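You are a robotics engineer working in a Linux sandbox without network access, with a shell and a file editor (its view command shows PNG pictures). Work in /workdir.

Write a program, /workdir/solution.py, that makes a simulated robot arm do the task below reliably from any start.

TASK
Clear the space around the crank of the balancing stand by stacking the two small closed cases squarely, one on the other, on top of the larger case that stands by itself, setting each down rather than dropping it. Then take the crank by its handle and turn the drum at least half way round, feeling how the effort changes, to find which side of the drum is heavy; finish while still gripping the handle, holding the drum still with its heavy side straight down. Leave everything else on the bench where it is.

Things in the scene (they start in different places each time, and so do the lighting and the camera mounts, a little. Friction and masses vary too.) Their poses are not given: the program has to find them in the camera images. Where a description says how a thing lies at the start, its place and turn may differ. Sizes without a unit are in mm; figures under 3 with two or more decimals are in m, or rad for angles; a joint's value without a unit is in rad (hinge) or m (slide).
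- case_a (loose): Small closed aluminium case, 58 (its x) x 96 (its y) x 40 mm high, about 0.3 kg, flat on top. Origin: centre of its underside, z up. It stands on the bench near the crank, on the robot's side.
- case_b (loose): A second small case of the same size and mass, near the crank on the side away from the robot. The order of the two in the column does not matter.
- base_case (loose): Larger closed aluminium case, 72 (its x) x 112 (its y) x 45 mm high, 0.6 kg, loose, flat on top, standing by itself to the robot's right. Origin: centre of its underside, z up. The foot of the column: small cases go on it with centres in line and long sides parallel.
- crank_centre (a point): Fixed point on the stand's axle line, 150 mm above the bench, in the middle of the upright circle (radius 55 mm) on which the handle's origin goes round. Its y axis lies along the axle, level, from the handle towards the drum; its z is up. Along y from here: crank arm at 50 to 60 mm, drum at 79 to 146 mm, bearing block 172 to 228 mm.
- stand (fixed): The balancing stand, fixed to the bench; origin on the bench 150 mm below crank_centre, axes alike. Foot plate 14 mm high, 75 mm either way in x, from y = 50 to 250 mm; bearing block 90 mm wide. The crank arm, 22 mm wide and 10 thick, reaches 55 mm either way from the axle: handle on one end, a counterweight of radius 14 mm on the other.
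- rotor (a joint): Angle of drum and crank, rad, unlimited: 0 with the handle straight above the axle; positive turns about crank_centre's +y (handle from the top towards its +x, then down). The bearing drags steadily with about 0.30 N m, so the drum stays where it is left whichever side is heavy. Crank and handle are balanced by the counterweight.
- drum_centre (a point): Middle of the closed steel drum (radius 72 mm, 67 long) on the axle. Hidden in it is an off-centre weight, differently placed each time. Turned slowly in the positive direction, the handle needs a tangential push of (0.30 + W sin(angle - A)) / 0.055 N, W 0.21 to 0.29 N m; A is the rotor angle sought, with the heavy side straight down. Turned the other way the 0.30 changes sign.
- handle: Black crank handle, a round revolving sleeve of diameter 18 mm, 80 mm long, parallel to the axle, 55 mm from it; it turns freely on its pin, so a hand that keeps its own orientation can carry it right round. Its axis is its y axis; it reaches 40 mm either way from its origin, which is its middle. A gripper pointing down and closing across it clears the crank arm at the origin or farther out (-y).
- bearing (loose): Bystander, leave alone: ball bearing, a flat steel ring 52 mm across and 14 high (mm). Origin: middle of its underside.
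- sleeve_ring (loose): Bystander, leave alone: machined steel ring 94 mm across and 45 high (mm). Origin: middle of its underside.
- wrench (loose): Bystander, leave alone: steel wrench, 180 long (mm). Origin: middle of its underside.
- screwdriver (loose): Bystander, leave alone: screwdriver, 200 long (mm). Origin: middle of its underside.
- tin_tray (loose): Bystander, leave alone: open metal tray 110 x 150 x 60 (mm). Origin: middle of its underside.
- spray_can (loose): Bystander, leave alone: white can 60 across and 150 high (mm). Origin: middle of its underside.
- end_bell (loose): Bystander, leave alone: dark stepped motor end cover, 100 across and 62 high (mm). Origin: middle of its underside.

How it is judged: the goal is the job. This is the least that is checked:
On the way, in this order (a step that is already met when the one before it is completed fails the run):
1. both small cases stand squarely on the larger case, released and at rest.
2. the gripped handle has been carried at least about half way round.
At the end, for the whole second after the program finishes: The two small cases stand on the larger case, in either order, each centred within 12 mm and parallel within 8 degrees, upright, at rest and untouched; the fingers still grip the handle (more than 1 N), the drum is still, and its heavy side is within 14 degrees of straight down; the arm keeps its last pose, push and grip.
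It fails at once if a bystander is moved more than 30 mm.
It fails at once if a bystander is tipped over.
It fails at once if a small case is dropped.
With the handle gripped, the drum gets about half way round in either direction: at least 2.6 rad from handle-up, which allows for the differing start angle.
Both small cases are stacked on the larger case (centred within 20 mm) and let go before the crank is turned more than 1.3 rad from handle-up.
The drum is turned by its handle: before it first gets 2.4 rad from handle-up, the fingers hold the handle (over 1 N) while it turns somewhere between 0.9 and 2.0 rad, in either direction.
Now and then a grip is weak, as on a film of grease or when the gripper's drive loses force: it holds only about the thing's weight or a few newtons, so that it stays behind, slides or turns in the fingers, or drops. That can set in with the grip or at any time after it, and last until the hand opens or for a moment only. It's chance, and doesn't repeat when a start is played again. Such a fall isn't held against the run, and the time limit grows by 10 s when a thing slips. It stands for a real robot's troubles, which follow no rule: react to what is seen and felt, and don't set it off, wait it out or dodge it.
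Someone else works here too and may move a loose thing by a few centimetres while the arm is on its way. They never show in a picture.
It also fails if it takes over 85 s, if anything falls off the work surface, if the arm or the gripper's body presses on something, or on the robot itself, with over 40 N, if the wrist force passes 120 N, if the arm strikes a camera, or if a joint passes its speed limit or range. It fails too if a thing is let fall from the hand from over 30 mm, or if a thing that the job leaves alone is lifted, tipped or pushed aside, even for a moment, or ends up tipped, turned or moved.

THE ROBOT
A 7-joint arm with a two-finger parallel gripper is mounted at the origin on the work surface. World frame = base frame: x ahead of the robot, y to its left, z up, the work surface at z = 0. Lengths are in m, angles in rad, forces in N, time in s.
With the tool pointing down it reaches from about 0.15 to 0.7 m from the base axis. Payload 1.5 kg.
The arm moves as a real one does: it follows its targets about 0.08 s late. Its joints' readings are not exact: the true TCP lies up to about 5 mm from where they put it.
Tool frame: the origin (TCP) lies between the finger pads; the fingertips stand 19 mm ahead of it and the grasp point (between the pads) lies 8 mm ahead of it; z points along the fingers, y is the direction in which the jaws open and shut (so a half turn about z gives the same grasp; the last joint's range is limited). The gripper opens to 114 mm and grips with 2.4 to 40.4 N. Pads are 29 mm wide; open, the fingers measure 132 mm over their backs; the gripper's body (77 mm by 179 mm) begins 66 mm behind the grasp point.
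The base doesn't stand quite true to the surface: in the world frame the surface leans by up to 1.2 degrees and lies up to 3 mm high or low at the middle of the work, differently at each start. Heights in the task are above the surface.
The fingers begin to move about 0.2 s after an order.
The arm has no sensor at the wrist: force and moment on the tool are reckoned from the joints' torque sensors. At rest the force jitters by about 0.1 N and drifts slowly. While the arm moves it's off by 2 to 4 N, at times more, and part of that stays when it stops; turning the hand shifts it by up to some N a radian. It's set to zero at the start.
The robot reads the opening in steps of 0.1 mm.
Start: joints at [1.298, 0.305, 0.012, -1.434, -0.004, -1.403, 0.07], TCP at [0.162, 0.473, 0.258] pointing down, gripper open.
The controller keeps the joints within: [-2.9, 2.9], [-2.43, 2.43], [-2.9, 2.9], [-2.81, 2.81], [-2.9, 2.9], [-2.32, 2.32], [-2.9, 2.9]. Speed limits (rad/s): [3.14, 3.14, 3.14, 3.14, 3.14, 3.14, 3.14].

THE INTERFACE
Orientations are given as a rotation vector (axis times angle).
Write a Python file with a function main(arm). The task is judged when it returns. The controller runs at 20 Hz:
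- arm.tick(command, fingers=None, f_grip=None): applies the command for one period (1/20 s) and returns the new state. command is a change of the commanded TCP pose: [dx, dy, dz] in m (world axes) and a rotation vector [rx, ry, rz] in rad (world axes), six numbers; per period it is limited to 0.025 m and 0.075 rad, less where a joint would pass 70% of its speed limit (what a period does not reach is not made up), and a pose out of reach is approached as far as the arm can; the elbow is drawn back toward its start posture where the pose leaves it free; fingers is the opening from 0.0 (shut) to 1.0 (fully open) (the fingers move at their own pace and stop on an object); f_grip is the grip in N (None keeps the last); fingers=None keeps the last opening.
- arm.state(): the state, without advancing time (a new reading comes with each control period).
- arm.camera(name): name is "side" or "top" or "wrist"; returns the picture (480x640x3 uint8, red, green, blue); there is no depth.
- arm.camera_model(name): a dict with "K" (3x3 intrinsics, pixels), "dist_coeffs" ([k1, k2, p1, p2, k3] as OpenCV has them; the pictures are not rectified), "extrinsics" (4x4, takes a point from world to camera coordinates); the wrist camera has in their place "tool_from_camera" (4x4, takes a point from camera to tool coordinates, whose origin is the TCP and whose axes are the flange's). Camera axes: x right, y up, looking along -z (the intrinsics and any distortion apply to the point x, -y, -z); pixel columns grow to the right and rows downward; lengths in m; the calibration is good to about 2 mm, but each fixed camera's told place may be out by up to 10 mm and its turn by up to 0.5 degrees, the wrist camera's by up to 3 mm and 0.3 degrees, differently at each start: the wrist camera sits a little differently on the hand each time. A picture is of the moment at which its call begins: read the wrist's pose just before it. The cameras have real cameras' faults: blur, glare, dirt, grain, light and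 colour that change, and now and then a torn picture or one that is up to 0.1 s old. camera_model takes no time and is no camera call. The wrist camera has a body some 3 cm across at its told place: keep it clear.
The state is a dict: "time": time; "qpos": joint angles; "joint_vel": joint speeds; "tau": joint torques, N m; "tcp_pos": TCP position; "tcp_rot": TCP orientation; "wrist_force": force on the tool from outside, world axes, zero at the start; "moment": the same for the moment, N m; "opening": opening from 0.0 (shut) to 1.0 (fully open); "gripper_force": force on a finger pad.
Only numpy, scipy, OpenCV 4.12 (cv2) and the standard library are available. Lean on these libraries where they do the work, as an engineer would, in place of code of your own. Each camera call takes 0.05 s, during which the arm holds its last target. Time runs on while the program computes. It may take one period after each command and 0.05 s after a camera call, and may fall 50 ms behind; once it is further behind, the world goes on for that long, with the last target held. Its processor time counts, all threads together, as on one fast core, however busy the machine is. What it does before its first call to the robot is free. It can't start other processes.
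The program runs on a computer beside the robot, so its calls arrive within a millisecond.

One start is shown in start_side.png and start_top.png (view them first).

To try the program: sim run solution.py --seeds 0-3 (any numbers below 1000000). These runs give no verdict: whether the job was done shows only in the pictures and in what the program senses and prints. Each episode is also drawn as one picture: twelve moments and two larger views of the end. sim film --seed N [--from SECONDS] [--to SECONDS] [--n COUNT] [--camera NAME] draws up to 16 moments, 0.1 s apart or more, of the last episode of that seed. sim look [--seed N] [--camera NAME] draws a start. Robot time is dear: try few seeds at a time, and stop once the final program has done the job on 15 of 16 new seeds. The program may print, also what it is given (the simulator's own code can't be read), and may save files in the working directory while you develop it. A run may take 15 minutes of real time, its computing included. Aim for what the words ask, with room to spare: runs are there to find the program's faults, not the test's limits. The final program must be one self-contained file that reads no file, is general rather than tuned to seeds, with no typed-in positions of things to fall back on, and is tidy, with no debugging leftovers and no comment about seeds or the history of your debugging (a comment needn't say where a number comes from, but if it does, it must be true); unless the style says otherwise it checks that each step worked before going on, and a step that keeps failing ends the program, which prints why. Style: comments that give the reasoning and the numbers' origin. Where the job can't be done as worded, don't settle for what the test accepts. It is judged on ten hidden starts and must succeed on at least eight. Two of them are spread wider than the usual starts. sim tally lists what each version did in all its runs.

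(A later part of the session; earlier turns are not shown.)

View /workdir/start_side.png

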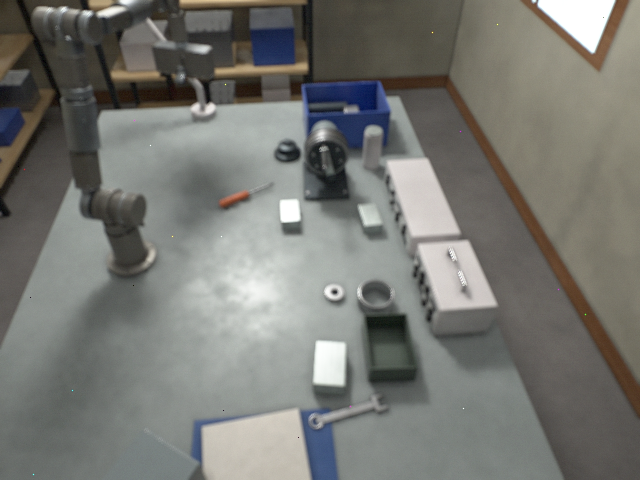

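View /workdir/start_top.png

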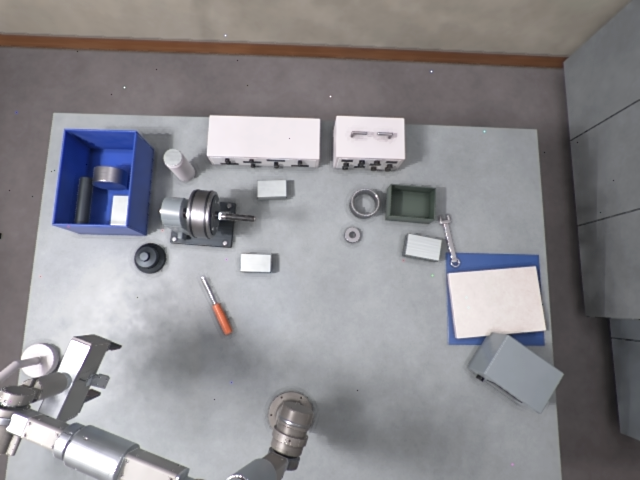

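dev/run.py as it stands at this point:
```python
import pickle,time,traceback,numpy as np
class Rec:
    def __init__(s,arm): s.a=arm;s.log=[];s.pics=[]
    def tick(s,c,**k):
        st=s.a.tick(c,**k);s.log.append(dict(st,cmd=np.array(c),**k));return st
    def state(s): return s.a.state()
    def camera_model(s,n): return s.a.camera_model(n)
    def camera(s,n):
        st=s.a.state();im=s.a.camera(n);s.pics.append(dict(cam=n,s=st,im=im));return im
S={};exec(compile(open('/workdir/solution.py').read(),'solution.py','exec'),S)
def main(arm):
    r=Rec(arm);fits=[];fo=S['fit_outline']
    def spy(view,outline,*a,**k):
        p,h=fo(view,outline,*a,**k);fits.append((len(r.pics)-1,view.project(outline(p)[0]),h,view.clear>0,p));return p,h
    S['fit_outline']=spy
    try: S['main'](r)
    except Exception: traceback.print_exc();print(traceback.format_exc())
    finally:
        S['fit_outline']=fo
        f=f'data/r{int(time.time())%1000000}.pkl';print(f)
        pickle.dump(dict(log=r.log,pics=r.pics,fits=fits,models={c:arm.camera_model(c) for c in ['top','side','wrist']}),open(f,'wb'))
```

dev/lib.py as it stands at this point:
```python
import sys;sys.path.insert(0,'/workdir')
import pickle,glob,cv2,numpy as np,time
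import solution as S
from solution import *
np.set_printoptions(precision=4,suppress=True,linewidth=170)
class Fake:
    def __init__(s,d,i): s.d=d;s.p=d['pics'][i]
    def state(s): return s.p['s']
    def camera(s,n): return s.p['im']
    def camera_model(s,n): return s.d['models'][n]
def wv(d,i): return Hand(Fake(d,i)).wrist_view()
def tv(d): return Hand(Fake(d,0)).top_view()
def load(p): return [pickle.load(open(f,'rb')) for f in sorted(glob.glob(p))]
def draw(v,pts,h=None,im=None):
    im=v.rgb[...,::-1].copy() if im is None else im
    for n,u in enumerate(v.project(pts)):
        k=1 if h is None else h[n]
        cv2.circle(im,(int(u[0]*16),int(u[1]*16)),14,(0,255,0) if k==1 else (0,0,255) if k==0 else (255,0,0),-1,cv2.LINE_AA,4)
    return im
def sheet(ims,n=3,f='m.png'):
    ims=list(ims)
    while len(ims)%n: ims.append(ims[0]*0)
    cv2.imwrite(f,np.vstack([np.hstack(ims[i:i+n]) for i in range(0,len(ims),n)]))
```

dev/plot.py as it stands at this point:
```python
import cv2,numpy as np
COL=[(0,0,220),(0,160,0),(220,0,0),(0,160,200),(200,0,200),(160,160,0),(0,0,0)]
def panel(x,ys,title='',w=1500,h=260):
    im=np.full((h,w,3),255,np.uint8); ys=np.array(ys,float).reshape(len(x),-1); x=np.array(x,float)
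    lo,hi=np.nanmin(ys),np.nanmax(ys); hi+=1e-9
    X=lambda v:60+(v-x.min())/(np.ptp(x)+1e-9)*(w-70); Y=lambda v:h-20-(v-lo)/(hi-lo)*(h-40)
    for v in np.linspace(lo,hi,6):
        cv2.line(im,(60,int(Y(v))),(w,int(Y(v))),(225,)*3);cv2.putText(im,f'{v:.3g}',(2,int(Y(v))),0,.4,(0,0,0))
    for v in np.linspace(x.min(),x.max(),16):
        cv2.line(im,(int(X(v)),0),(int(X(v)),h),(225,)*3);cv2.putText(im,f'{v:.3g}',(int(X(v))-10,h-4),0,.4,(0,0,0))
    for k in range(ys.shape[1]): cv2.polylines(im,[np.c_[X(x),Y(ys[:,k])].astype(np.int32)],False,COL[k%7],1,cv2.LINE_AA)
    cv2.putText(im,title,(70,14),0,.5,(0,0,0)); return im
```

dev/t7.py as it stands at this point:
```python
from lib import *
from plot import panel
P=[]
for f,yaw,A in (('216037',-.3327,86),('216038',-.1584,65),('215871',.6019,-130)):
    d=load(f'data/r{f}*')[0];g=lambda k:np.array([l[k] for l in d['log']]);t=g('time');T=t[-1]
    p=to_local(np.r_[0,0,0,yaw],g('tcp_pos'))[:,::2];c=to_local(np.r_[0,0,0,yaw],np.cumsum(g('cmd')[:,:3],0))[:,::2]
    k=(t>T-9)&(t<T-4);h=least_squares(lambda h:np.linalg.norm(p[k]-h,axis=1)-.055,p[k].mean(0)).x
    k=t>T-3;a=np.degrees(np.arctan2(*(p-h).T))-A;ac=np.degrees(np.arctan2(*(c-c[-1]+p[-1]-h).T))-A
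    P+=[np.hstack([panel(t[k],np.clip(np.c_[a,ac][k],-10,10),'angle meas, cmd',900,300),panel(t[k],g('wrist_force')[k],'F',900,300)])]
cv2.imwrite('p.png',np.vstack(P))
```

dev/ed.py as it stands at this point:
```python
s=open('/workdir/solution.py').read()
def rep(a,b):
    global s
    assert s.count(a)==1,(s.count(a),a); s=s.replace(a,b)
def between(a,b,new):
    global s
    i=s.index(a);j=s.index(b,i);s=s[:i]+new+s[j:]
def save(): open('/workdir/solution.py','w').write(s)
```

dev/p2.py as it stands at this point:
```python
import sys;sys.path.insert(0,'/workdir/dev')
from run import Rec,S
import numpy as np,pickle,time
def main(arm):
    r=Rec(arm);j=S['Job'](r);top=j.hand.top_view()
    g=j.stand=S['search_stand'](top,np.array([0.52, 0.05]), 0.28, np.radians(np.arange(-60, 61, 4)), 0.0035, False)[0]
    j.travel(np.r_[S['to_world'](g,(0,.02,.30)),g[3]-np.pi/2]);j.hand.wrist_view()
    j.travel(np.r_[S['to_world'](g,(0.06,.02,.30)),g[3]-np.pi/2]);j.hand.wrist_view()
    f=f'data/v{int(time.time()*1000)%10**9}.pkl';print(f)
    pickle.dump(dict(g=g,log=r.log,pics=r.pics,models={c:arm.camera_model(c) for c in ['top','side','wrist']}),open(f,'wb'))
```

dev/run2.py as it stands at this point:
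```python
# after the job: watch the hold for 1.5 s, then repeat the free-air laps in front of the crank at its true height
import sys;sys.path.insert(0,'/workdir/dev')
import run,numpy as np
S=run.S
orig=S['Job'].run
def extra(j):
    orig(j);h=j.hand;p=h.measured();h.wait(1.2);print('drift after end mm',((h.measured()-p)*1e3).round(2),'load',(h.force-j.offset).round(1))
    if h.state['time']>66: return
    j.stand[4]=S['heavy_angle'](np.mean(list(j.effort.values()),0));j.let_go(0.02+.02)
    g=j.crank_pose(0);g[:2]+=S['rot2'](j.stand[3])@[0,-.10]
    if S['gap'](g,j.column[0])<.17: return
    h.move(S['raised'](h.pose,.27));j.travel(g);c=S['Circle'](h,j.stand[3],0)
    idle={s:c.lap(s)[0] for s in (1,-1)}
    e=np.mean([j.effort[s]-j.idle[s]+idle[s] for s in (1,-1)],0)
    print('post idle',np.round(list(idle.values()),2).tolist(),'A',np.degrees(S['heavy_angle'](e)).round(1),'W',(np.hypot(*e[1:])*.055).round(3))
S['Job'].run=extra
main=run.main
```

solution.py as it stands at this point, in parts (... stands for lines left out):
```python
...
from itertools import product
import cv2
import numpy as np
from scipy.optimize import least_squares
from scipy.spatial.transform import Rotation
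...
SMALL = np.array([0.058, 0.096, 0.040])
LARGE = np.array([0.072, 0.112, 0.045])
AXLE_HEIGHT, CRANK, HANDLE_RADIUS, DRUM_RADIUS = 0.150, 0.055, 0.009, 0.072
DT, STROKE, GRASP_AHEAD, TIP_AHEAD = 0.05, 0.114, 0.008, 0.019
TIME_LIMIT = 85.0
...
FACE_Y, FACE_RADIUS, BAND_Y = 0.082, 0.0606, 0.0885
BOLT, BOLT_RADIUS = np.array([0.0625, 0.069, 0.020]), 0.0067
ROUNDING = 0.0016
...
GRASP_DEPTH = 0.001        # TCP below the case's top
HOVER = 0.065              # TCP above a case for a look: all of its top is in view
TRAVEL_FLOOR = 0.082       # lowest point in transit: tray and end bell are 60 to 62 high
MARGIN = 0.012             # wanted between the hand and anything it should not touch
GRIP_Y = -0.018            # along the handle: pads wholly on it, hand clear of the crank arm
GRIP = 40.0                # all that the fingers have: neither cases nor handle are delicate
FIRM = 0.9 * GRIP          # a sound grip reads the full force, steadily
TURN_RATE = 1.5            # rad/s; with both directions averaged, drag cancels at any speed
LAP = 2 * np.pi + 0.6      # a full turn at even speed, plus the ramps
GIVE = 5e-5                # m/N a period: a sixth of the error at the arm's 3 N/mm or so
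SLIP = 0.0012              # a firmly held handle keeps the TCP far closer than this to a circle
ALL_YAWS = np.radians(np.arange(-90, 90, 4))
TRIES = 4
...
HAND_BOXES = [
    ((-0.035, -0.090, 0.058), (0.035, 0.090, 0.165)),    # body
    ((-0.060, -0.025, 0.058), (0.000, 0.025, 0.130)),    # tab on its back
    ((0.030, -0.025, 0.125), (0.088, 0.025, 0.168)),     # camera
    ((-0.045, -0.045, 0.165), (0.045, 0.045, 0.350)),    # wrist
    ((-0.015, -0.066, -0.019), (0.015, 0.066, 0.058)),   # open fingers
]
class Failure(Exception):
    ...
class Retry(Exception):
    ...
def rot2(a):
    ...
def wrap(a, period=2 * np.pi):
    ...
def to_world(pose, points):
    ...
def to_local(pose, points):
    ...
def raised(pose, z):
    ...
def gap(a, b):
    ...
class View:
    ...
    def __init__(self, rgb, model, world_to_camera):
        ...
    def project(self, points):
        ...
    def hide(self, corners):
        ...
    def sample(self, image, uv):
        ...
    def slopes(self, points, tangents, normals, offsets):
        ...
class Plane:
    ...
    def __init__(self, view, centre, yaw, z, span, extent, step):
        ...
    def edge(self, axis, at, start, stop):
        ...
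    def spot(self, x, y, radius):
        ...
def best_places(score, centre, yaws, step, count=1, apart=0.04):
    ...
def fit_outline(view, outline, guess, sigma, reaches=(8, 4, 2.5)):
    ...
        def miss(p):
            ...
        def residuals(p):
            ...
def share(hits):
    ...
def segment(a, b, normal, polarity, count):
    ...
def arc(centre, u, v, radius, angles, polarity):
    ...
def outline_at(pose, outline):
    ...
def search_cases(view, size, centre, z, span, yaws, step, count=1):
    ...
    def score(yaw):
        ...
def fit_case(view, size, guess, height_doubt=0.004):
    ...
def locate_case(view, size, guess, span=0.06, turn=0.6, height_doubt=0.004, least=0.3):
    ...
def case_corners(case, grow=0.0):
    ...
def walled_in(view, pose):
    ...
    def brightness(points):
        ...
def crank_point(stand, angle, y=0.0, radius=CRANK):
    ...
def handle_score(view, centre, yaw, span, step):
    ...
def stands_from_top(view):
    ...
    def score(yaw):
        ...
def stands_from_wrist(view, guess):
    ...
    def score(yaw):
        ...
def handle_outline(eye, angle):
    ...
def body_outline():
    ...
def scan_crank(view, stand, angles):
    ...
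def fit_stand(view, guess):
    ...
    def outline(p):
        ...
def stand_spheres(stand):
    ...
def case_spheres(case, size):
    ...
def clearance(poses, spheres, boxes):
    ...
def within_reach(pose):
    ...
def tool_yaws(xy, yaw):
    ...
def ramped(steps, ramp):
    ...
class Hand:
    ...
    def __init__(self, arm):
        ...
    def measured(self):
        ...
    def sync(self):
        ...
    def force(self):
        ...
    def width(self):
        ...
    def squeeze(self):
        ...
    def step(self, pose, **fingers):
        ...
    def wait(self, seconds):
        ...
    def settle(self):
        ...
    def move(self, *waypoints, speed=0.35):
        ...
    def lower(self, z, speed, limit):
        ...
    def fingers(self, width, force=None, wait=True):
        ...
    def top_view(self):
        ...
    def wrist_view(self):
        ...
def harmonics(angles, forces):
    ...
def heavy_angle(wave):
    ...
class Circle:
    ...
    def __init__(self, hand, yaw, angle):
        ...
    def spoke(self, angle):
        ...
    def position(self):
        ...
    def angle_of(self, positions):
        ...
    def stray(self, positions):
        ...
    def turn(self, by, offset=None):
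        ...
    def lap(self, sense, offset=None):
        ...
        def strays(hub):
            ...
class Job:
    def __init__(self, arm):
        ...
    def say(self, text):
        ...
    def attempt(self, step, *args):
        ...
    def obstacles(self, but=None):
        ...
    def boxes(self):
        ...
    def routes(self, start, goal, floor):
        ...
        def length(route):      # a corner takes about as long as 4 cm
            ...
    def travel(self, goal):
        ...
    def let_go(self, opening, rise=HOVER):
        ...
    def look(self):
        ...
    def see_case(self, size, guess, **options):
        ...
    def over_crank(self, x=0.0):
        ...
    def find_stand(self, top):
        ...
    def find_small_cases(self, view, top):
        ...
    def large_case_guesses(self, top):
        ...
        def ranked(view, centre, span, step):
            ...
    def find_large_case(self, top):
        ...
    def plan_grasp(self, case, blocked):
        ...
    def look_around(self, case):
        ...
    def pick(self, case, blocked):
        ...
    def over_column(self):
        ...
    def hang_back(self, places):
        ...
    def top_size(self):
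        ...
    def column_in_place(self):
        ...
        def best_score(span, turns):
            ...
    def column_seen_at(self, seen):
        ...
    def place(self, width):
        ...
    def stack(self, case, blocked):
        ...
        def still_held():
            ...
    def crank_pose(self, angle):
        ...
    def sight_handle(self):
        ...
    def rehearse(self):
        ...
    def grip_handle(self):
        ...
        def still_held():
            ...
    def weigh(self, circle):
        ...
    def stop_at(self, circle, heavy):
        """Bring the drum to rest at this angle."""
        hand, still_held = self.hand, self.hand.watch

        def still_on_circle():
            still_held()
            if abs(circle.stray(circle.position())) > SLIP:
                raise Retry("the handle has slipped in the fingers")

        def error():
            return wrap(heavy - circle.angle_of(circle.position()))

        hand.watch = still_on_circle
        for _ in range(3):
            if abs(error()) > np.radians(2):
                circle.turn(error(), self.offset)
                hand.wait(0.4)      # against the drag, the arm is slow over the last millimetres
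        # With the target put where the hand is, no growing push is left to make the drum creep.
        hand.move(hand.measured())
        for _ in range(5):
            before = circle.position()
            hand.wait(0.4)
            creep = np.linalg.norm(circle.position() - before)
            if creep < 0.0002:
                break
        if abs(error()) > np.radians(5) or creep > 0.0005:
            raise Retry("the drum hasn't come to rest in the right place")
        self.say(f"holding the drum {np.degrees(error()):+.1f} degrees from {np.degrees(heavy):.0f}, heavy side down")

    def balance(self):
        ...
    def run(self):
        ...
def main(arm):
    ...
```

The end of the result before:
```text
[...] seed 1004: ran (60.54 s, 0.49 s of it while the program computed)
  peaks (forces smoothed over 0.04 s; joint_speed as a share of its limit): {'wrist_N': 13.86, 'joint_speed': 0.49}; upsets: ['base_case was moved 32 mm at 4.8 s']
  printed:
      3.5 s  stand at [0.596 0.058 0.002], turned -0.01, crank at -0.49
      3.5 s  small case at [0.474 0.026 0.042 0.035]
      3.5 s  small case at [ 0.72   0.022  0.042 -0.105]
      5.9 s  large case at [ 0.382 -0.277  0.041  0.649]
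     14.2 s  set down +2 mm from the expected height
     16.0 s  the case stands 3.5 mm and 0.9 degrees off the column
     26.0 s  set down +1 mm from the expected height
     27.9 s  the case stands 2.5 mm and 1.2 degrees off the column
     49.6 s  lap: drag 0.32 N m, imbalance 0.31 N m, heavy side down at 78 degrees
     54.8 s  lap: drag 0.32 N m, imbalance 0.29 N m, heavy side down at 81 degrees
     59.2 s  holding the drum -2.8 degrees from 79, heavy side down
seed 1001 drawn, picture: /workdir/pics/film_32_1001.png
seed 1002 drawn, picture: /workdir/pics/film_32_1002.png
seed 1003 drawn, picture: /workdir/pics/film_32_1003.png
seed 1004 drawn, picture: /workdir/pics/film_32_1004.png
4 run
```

```bash
cd /workdir; sim run dev/run.py --seeds 1002 | tail -7; cat > dev/t7.py <<'E'
from lib import *
from plot import panel
P=[]
for f,yaw in ((sorted(glob.glob('data/r*'))[-1],-.52),):
    d=load(f)[0];g=lambda k:np.array([l[k] for l in d['log']]);t=g('time');T=t[-1]
    p=to_local(np.r_[0,0,0,yaw],g('tcp_pos'));c=to_local(np.r_[0,0,0,yaw],np.cumsum(g('cmd')[:,:3],0))
    i=np.nonzero(g('gripper_force')<1)[0][-1]+4;e=c-p-(c-p)[i];p=p[:,::2]
    k=(t>T-10)&(t<T-5);h=least_squares(lambda h:np.linalg.norm(p[k]-h,axis=1)-.055,p[k].mean(0)).x
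    k=t>T-4;a=np.degrees(np.arctan2(*(p-h).T))
    P+=[panel(t[k],np.clip(a-a[-1],-15,15)[k],'angle'),panel(t[k],e[k]*1e3,'cmd-meas'),panel(t[k],to_local(np.r_[0,0,0,yaw],g('wrist_force'))[k],'F')]
    P+=[panel(t,np.clip((c-to_local(np.r_[0,0,0,yaw],g('tcp_pos')))-(c-to_local(np.r_[0,0,0,yaw],g('tcp_pos')))[0],-.01,.01)*1e3,'cmd-meas all')]
cv2.imwrite('p.png',np.vstack(P))
E
python3 dev/t7.py
```

View /workdir/p.png

```text
     26.7 s  the case stands 1.8 mm and 0.7 degrees off the column
     48.0 s  lap: drag 0.32 N m, imbalance 0.24 N m, heavy side down at 122 degrees
     53.2 s  lap: drag 0.33 N m, imbalance 0.21 N m, heavy side down at 107 degrees
     56.8 s  holding the drum -4.6 degrees from 115, heavy side down
    data/r216378.pkl
seed 1002 drawn, picture: /workdir/pics/film_33_1002.png
1 run
```

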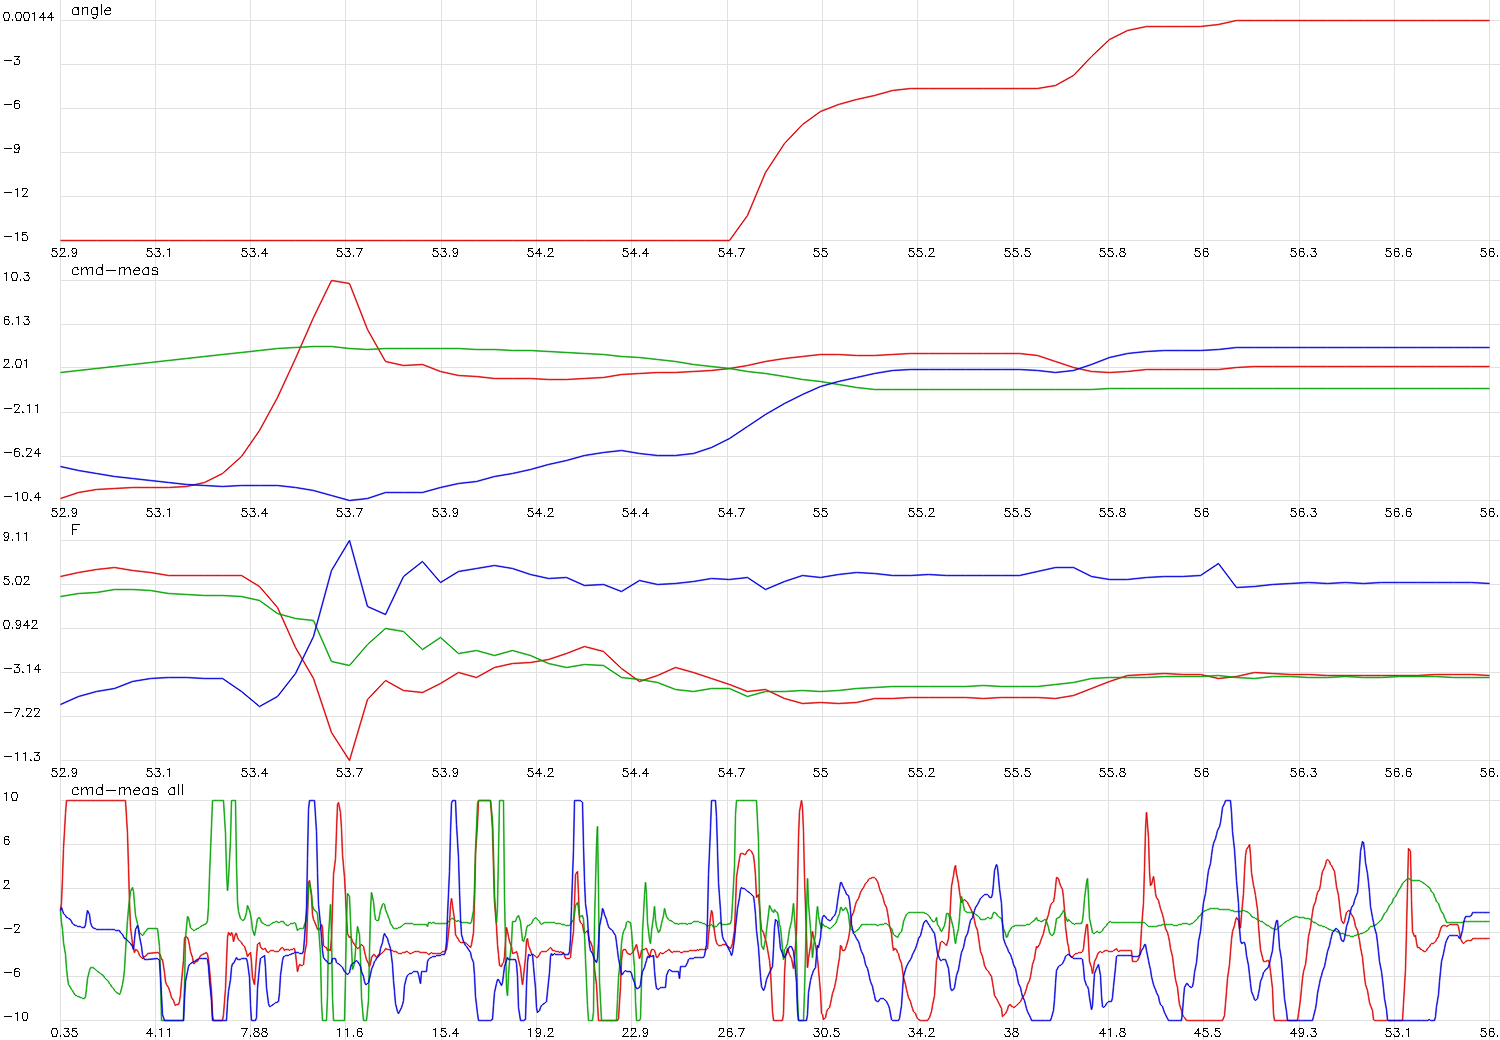

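```bash
cd /workdir/dev; python3 - <<'E'
from ed import *
between("        hand.watch = still_on_circle","        self.say(f\"holding",'''        def comes_to_rest():
            # Against the drag, the arm is slow over the last millimetres.
            for _ in range(6):
                before = circle.position()
                hand.wait(0.3)
                if np.linalg.norm(circle.position() - before) < 0.0002:
                    return True
            return False

        hand.watch = still_on_circle
        for _ in range(3):
            by = error()
            circle.turn(by, self.offset)
            comes_to_rest()
            if abs(error()) < np.radians(2):
                break
        # Easing back a millimetre is too little to reverse the drum, but takes off
        # the push that could make it creep on.
        circle.turn(-np.sign(by) * 0.001 / CRANK)
        if not comes_to_rest() or abs(error()) > np.radians(5):
            raise Retry("the drum hasn't come to rest in the right place")
''')
save()
E
cd ..; cat > dev/run3.py <<'E'
import sys;sys.path.insert(0,'/workdir/dev')
import run,numpy as np
J=run.S['Job'];orig=J.run
def extra(j):
    orig(j);h=j.hand;p=h.measured();h.wait(1.2);print('drift after end mm',((h.measured()-p)*1e3).round(2),'load',(h.force-j.offset).round(1))
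J.run=extra
main=run.main
E
sim run dev/run3.py --seeds 1002,1004 | grep -E "seed|lap|hold|drift"
```

```text
seed 1002: ran (59.22 s, 0.52 s of it while the program computed)
     48.1 s  lap: drag 0.32 N m, imbalance 0.24 N m, heavy side down at 121 degrees
     53.3 s  lap: drag 0.33 N m, imbalance 0.22 N m, heavy side down at 106 degrees
     56.7 s  holding the drum -0.4 degrees from 114, heavy side down
    drift after end mm [-0.   -0.   -0.01 -0.07] load [-2.3 -3.1  5.9]
seed 1004: ran (66.41 s, 0.76 s of it while the program computed)
     54.9 s  lap: drag 0.31 N m, imbalance 0.28 N m, heavy side down at 82 degrees
     60.1 s  lap: drag 0.32 N m, imbalance 0.27 N m, heavy side down at 83 degrees
     63.9 s  holding the drum -0.1 degrees from 82, heavy side down
    drift after end mm [0.03 0.01 0.01 0.04] load [-2.2 -1.   4.3]
seed 1002 drawn, picture: /workdir/pics/film_35_1002.png
seed 1004 drawn, picture: /workdir/pics/film_35_1004.png
```

```bash
cd /workdir; sim run solution.py --seeds 2001-2004 | grep -vE "small case at|set down .[0-2] mm|printed|drawn"; sim run solution.py --seeds 2005-2008 | grep -vE "small case at|set down .[0-2] mm|printed|drawn"
```

```text
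seed 2001: ran (58.83 s, 0.53 s of it while the program computed)
  peaks (forces smoothed over 0.04 s; joint_speed as a share of its limit): {'wrist_N': 14.22, 'joint_speed': 0.49}
      3.6 s  stand at [ 0.56   0.034 -0.005], turned -0.17, crank at 0.32
      5.8 s  large case at [ 0.406 -0.19   0.045  0.293]
     15.4 s  the case stands 1.6 mm and 0.0 degrees off the column
     26.0 s  the case stands 2.6 mm and 0.1 degrees off the column
     47.5 s  lap: drag 0.32 N m, imbalance 0.25 N m, heavy side down at 103 degrees
     52.7 s  lap: drag 0.33 N m, imbalance 0.24 N m, heavy side down at 102 degrees
     57.5 s  holding the drum +2.8 degrees from 103, heavy side down
seed 2002: ran (63.12 s, 0.57 s of it while the program computed)
  peaks (forces smoothed over 0.04 s; joint_speed as a share of its limit): {'wrist_N': 15.15, 'joint_speed': 0.37}
      3.5 s  stand at [0.564 0.066 0.   ], turned -0.16, crank at -0.34
      5.9 s  large case at [ 0.535 -0.285  0.045 -0.045]
     16.0 s  the case stands 1.2 mm and 0.1 degrees off the column
     20.3 s  the case has slipped out of the fingers
     21.8 s  stack: the case isn't on the column
     31.3 s  the case stands 1.7 mm and 0.1 degrees off the column
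     52.9 s  lap: drag 0.34 N m, imbalance 0.27 N m, heavy side down at -119 degrees
     58.0 s  lap: drag 0.31 N m, imbalance 0.21 N m, heavy side down at -114 degrees
     61.8 s  holding the drum -0.3 degrees from -117, heavy side down
seed 2003: ran (59.15 s, 0.5 s of it while the program computed)
  peaks (forces smoothed over 0.04 s; joint_speed as a share of its limit): {'wrist_N': 16.14, 'joint_speed': 0.36}
      3.2 s  stand at [ 0.574  0.038 -0.006], turned 0.30, crank at -0.28
      5.8 s  large case at [ 0.473 -0.324  0.04  -0.152]
     15.3 s  the case stands 1.5 mm and 0.4 degrees off the column
     26.6 s  the case stands 2.1 mm and 0.2 degrees off the column
     49.0 s  lap: drag 0.32 N m, imbalance 0.29 N m, heavy side down at -108 degrees
     54.1 s  lap: drag 0.33 N m, imbalance 0.27 N m, heavy side down at -111 degrees
     57.9 s  holding the drum -0.0 degrees from -109, heavy side down
seed 2004: ran (58.39 s, 0.54 s of it while the program computed)
  peaks (forces smoothed over 0.04 s; joint_speed as a share of its limit): {'wrist_N': 16.86, 'joint_speed': 0.36}; upsets: ['base_case was moved 35 mm at 4.3 s']
      3.1 s  stand at [ 0.565  0.021 -0.002], turned 0.47, crank at -0.38
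      5.6 s  large case at [ 0.434 -0.277  0.045  0.223]
     15.0 s  the case stands 1.3 mm and 0.8 degrees off the column
     26.4 s  the case stands 1.2 mm and 0.5 degrees off the column
     48.0 s  lap: drag 0.32 N m, imbalance 0.30 N m, heavy side down at -127 degrees
     53.1 s  lap: drag 0.31 N m, imbalance 0.28 N m, heavy side down at -126 degrees
     57.1 s  holding the drum -1.4 degrees from -126, heavy side down
4 run
seed 2005: ran (57.33 s, 0.47 s of it while the program computed)
  peaks (forces smoothed over 0.04 s; joint_speed as a share of its limit): {'wrist_N': 16.61, 'joint_speed': 0.4}; upsets: ['base_case was moved 27 mm at 4.5 s']
      3.3 s  stand at [ 0.538  0.017 -0.001], turned 0.18, crank at 0.31
      5.4 s  large case at [ 0.595 -0.217  0.042  0.424]
     15.7 s  the case stands 4.5 mm and 0.6 degrees off the column
     26.3 s  the case stands 3.0 mm and 0.9 degrees off the column
     47.6 s  lap: drag 0.32 N m, imbalance 0.27 N m, heavy side down at 149 degrees
     52.7 s  lap: drag 0.32 N m, imbalance 0.26 N m, heavy side down at 150 degrees
     56.0 s  holding the drum -1.9 degrees from 149, heavy side down
seed 2006: ran (57.68 s, 0.53 s of it while the program computed)
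  peaks (forces smoothed over 0.04 s; joint_speed as a share of its limit): {'wrist_N': 16.68, 'joint_speed': 0.39}; upsets: ['base_case was moved 24 mm at 4.6 s']
      3.5 s  stand at [ 0.573 -0.03  -0.003], turned -0.12, crank at 0.28
      5.7 s  large case at [ 0.509 -0.248  0.042 -0.701]
     15.8 s  the case stands 0.6 mm and 0.3 degrees off the column
     26.1 s  the case stands 2.6 mm and 0.6 degrees off the column
     47.6 s  lap: drag 0.30 N m, imbalance 0.19 N m, heavy side down at -145 degrees
     52.7 s  lap: drag 0.31 N m, imbalance 0.24 N m, heavy side down at -144 degrees
     56.4 s  holding the drum -0.8 degrees from -144, heavy side down
seed 2007: ran (58.32 s, 0.52 s of it while the program computed)
  peaks (forces smoothed over 0.04 s; joint_speed as a share of its limit): {'wrist_N': 14.84, 'joint_speed': 0.41}; upsets: ['base_case was moved 34 mm at 4.3 s']
      3.1 s  stand at [ 0.564  0.108 -0.001], turned 0.41, crank at 0.41
      5.5 s  large case at [ 0.496 -0.147  0.043 -0.142]
     14.5 s  the case stands 7.4 mm and 0.1 degrees off the column
     25.3 s  the case stands 5.7 mm and 0.3 degrees off the column
     47.3 s  lap: drag 0.33 N m, imbalance 0.26 N m, heavy side down at -61 degrees
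     52.5 s  lap: drag 0.32 N m, imbalance 0.24 N m, heavy side down at -59 degrees
     57.0 s  holding the drum +1.5 degrees from -60, heavy side down
seed 2008: ran (61.76 s, 0.46 s of it while the program computed)
  peaks (forces smoothed over 0.04 s; joint_speed as a share of its limit): {'wrist_N': 14.86, 'joint_speed': 0.42}
      3.2 s  stand at [ 0.57   0.165 -0.002], turned 0.32, crank at -0.13
      5.8 s  large case at [ 0.528 -0.268  0.042  0.31 ]
     16.5 s  the case stands 1.8 mm and 0.2 degrees off the column
     27.8 s  the case stands 3.4 mm and 0.1 degrees off the column
     49.6 s  lap: drag 0.34 N m, imbalance 0.27 N m, heavy side down at 108 degrees
     54.7 s  lap: drag 0.32 N m, imbalance 0.27 N m, heavy side down at 111 degrees
     60.5 s  holding the drum +2.2 degrees from 110, heavy side down
4 run
```

```bash
cd /workdir; sim run solution.py --seeds 2009-2012 | grep -vE "small case at|set down .[0-2] mm|printed|drawn"; sim run solution.py --seeds 2013-2016 | grep -vE "small case at|set down .[0-2] mm|printed|drawn"; sim film --seed 2007 --from 5.4 --to 26 --n 16 --camera wrist; sim tally | tail -3; ls pics | grep film.*20[01]
```

```text
seed 2009: ran (60.08 s, 0.47 s of it while the program computed)
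  peaks (forces smoothed over 0.04 s; joint_speed as a share of its limit): {'wrist_N': 15.21, 'joint_speed': 0.6}; upsets: ['base_case was moved 31 mm at 4.8 s']
      3.5 s  stand at [ 0.597  0.107 -0.   ], turned -0.06, crank at -0.41
      6.0 s  large case at [ 0.429 -0.252  0.046  0.593]
     14.4 s  set down -3 mm from the expected height
     16.1 s  the case stands 2.3 mm and 0.9 degrees off the column
     26.4 s  the case stands 2.3 mm and 0.5 degrees off the column
     48.2 s  lap: drag 0.32 N m, imbalance 0.28 N m, heavy side down at -177 degrees
     53.3 s  lap: drag 0.30 N m, imbalance 0.29 N m, heavy side down at -177 degrees
     58.8 s  holding the drum +4.6 degrees from -177, heavy side down
seed 2010: ran (60.78 s, 0.48 s of it while the program computed)
  peaks (forces smoothed over 0.04 s; joint_speed as a share of its limit): {'wrist_N': 14.93, 'joint_speed': 0.42}
      3.7 s  stand at [ 0.603  0.056 -0.004], turned -0.34, crank at 0.30
      6.2 s  large case at [ 0.409 -0.273  0.039 -0.716]
     16.5 s  the case stands 1.5 mm and 0.2 degrees off the column
     27.1 s  the case stands 1.2 mm and 0.8 degrees off the column
     49.3 s  lap: drag 0.32 N m, imbalance 0.20 N m, heavy side down at 134 degrees
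     54.4 s  lap: drag 0.30 N m, imbalance 0.22 N m, heavy side down at 140 degrees
     59.5 s  holding the drum +2.2 degrees from 137, heavy side down
seed 2011: ran (59.46 s, 0.46 s of it while the program computed)
  peaks (forces smoothed over 0.04 s; joint_speed as a share of its limit): {'wrist_N': 15.5, 'joint_speed': 0.49}; upsets: ['base_case was moved 30 mm at 5.2 s']
      3.5 s  stand at [ 0.591  0.034 -0.003], turned -0.05, crank at -0.21
      6.2 s  large case at [ 0.594 -0.441  0.039 -0.107]
     16.7 s  the case stands 3.6 mm and 0.0 degrees off the column
     28.0 s  the case stands 2.5 mm and 0.6 degrees off the column
     49.9 s  lap: drag 0.33 N m, imbalance 0.24 N m, heavy side down at -133 degrees
     55.0 s  lap: drag 0.30 N m, imbalance 0.21 N m, heavy side down at -128 degrees
     58.2 s  holding the drum -1.5 degrees from -131, heavy side down
seed 2012: ran (57.23 s, 0.48 s of it while the program computed)
  peaks (forces smoothed over 0.04 s; joint_speed as a share of its limit): {'wrist_N': 15.14, 'joint_speed': 0.51}
      3.4 s  stand at [ 0.528 -0.098  0.   ], turned -0.03, crank at -0.32
      5.6 s  large case at [ 0.613 -0.349  0.05   0.413]
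     15.2 s  the case stands 5.9 mm and 0.3 degrees off the column
     23.6 s  set down +5 mm from the expected height
     25.4 s  the case stands 4.5 mm and 0.2 degrees off the column
     46.8 s  lap: drag 0.31 N m, imbalance 0.24 N m, heavy side down at -128 degrees
     51.9 s  lap: drag 0.31 N m, imbalance 0.23 N m, heavy side down at -140 degrees
     55.9 s  holding the drum -1.3 degrees from -134, heavy side down
4 run
seed 2013: ran (59.13 s, 0.53 s of it while the program computed)
  peaks (forces smoothed over 0.04 s; joint_speed as a share of its limit): {'wrist_N': 15.05, 'joint_speed': 0.37}; upsets: ['base_case was moved 24 mm at 4.5 s']
      3.1 s  stand at [ 0.584  0.011 -0.001], turned 0.45, crank at 0.43
      5.7 s  large case at [ 0.533 -0.355  0.046  0.353]
     15.3 s  the case stands 2.0 mm and 0.5 degrees off the column
     25.3 s  set down +3 mm from the expected height
     27.1 s  the case stands 1.8 mm and 0.7 degrees off the column
     49.0 s  lap: drag 0.31 N m, imbalance 0.24 N m, heavy side down at -141 degrees
     54.1 s  lap: drag 0.34 N m, imbalance 0.25 N m, heavy side down at -136 degrees
     57.8 s  holding the drum -1.4 degrees from -139, heavy side down
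seed 2014: ran (61.94 s, 0.59 s of it while the program computed)
  peaks (forces smoothed over 0.04 s; joint_speed as a share of its limit): {'wrist_N': 14.32, 'joint_speed': 0.46}; upsets: ['base_case was moved 28 mm at 4.5 s']
      3.2 s  stand at [ 0.573  0.022 -0.004], turned 0.23, crank at -0.10
      5.6 s  large case at [ 0.343 -0.246  0.037 -0.24 ]
     15.4 s  the case stands 1.3 mm and 0.1 degrees off the column
     27.2 s  the case stands 2.8 mm and 0.4 degrees off the column
     49.2 s  lap: drag 0.31 N m, imbalance 0.24 N m, heavy side down at 126 degrees
     54.3 s  lap: drag 0.32 N m, imbalance 0.25 N m, heavy side down at 131 degrees
     60.6 s  holding the drum +4.9 degrees from 129, heavy side down
seed 2015: ran (55.83 s, 0.57 s of it while the program computed)
  peaks (forces smoothed over 0.04 s; joint_speed as a share of its limit): {'wrist_N': 14.23, 'joint_speed': 0.39}; upsets: ['base_case was moved 31 mm at 4.5 s']
      3.4 s  stand at [ 0.572 -0.095 -0.002], turned 0.08, crank at -0.04
      5.6 s  large case at [ 0.509 -0.348  0.048  0.55 ]
     14.6 s  the case stands 0.9 mm and 0.1 degrees off the column
     23.4 s  set down +8 mm from the expected height
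     25.2 s  the case stands 0.7 mm and 0.4 degrees off the column
     46.6 s  lap: drag 0.32 N m, imbalance 0.24 N m, heavy side down at 94 degrees
     51.7 s  lap: drag 0.31 N m, imbalance 0.24 N m, heavy side down at 93 degrees
     54.5 s  holding the drum +1.2 degrees from 93, heavy side down
seed 2016: ran (60.43 s, 0.48 s of it while the program computed)
  peaks (forces smoothed over 0.04 s; joint_speed as a share of its limit): {'wrist_N': 13.36, 'joint_speed': 0.41}; upsets: ['base_case was moved 34 mm at 4.7 s']
      3.4 s  stand at [ 0.535 -0.053 -0.006], turned 0.01, crank at -0.52
      5.6 s  large case at [ 0.395 -0.292  0.043  0.272]
     15.3 s  the case stands 4.7 mm and 0.5 degrees off the column
     25.0 s  set down -4 mm from the expected height
     26.7 s  the case stands 3.1 mm and 0.7 degrees off the column
     29.3 s  balance: the handle can't be made out
     50.1 s  lap: drag 0.31 N m, imbalance 0.25 N m, heavy side down at 92 degrees
     55.3 s  lap: drag 0.32 N m, imbalance 0.27 N m, heavy side down at 79 degrees
     59.1 s  holding the drum -0.5 degrees from 85, heavy side down
4 run
picture: /workdir/pics/part_1_2007.png
version 8, solution.py: 4 runs, on seeds 1001-1004; peak wrist force 16 N, highest fall 0 mm, largest shift of a thing to be left alone 0 mm
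version 9, dev/run3.py: 2 runs, on seeds 1002,1004; peak wrist force 15 N, highest fall 0 mm, largest shift of a thing to be left alone 0 mm
version 10, solution.py as it stands: 16 runs, on seeds 2001-2016; peak wrist force 17 N, highest fall 0 mm, largest shift of a thing to be left alone 0 mm
film_39_2001.png
film_39_2002.png
film_39_2003.png
film_39_2004.png
film_43_2005.png
film_43_2006.png
film_43_2007.png
film_43_2008.png
film_47_2009.png
film_47_2010.png
film_47_2011.png
film_47_2012.png
film_51_2013.png
film_51_2014.png
film_51_2015.png
film_51_2016.png
```

```bash
cd /workdir; sim run dev/run.py --seeds 2014,2015,2016 | grep -E "seed.*ran|set down|balance|hold|data"; python3 -c "
import cv2,glob,numpy as np
fs=sorted(glob.glob('pics/film_[345][0-9]_20[01]?.png'),key=lambda f:(f[-8:],f));seen={}
for f in fs: seen.setdefault(f[-8:],f)
ims=[cv2.resize(cv2.imread(f)[780:1000,760:1100],None,fx=1.4,fy=1.4,interpolation=2) for f in seen.values()]
cv2.imwrite('ends.png',np.vstack([np.hstack(ims[i:i+4]) for i in range(0,16,4)]))"
```

View /workdir/ends.png

View /workdir/pics/part_1_2007.png

```text
seed 2014: ran (61.95 s, 0.5 s of it while the program computed)
     13.7 s  set down -1 mm from the expected height
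     25.4 s  set down -1 mm from the expected height
     49.2 s  lap: drag 0.31 N m, imbalance 0.25 N m, heavy side down at 126 degrees
     54.4 s  lap: drag 0.32 N m, imbalance 0.25 N m, heavy side down at 131 degrees
     60.6 s  holding the drum +4.8 degrees from 128, heavy side down
    data/r217207.pkl
seed 2015: ran (56.29 s, 0.49 s of it while the program computed)
     12.9 s  set down -2 mm from the expected height
     23.8 s  set down +1 mm from the expected height
     47.0 s  lap: drag 0.32 N m, imbalance 0.24 N m, heavy side down at 95 degrees
     52.1 s  lap: drag 0.31 N m, imbalance 0.22 N m, heavy side down at 94 degrees
     55.0 s  holding the drum +1.7 degrees from 95, heavy side down
    data/r217197.pkl
seed 2016: ran (57.92 s, 0.57 s of it while the program computed)
     13.6 s  set down +1 mm from the expected height
     24.4 s  set down -1 mm from the expected height
     47.6 s  lap: drag 0.32 N m, imbalance 0.26 N m, heavy side down at 85 degrees
     52.7 s  lap: drag 0.33 N m, imbalance 0.25 N m, heavy side down at 92 degrees
     56.6 s  holding the drum +0.8 degrees from 88, heavy side down
    data/r217198.pkl
```

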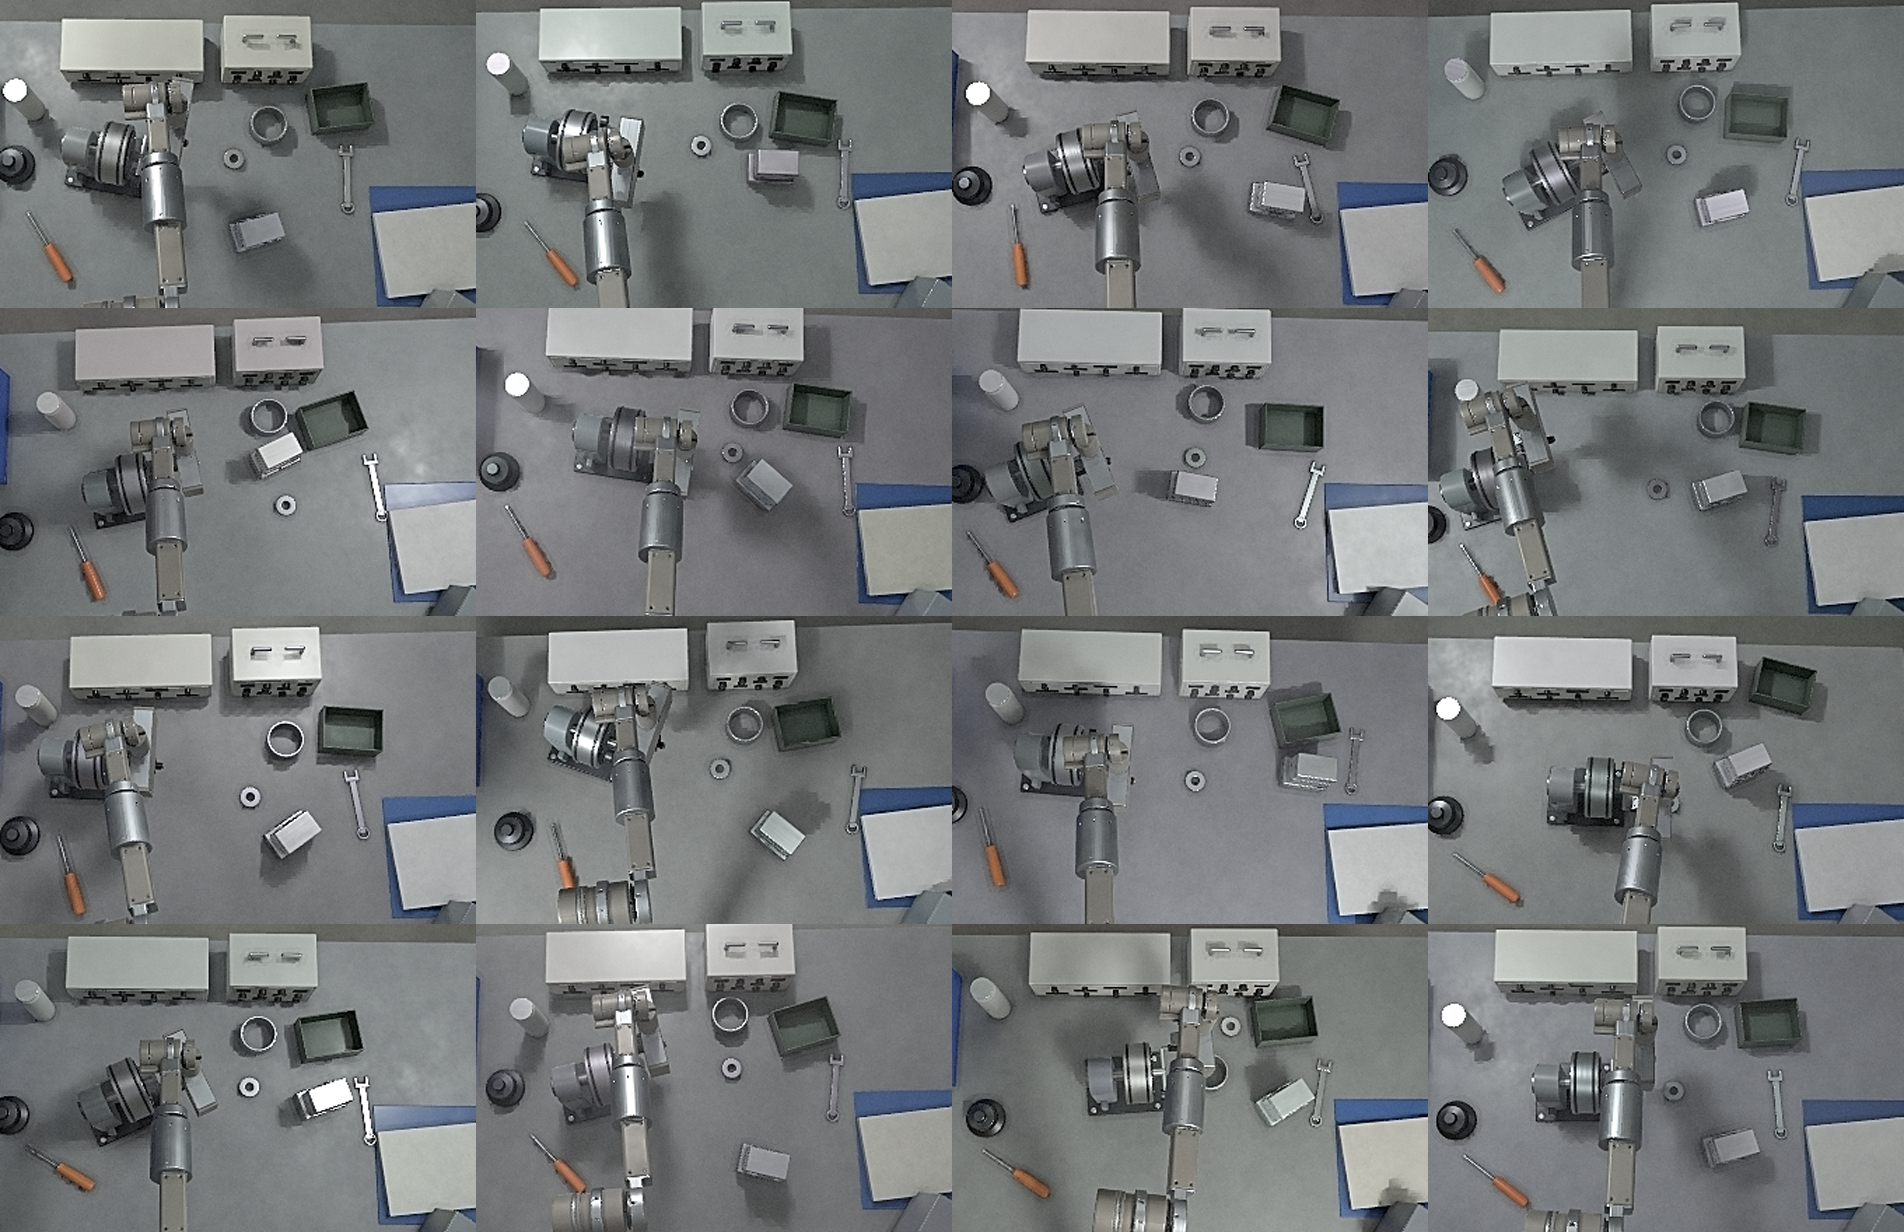

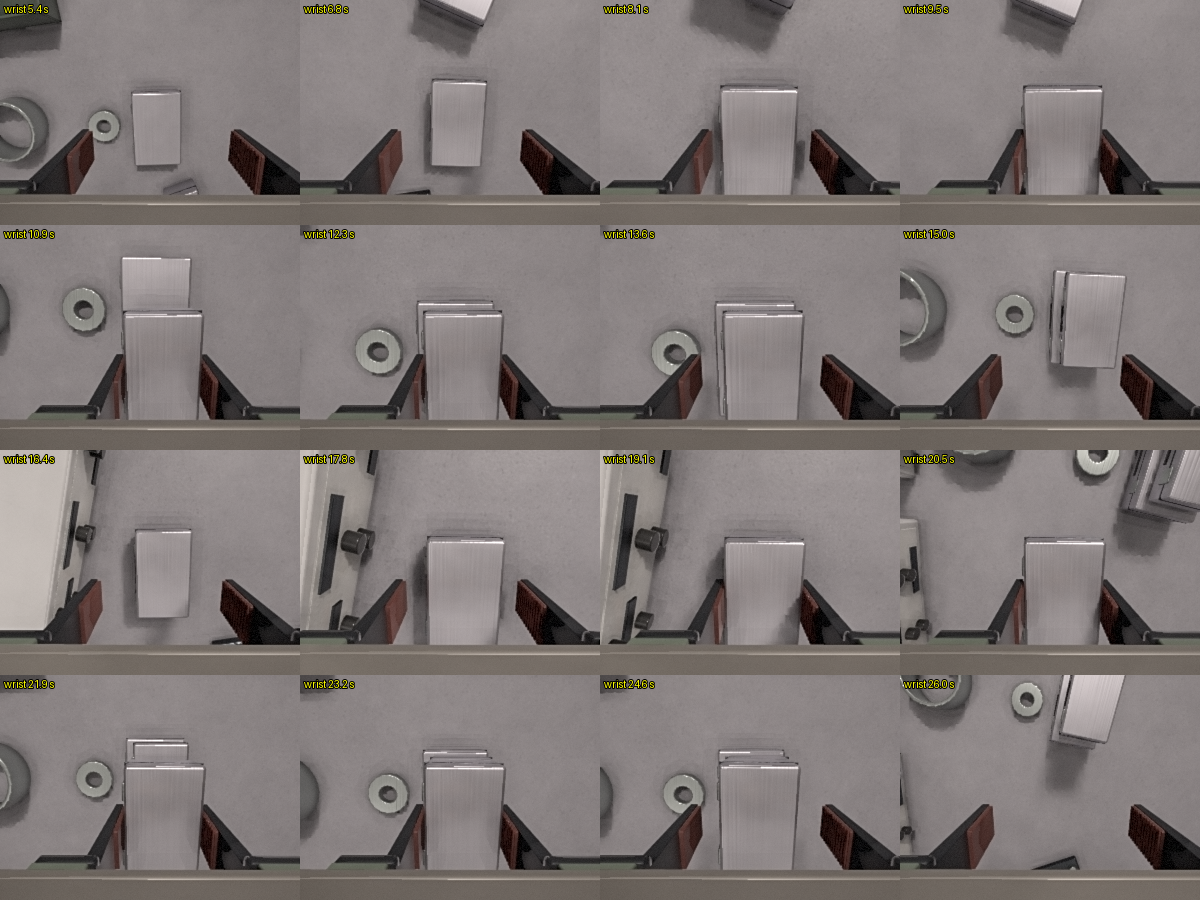

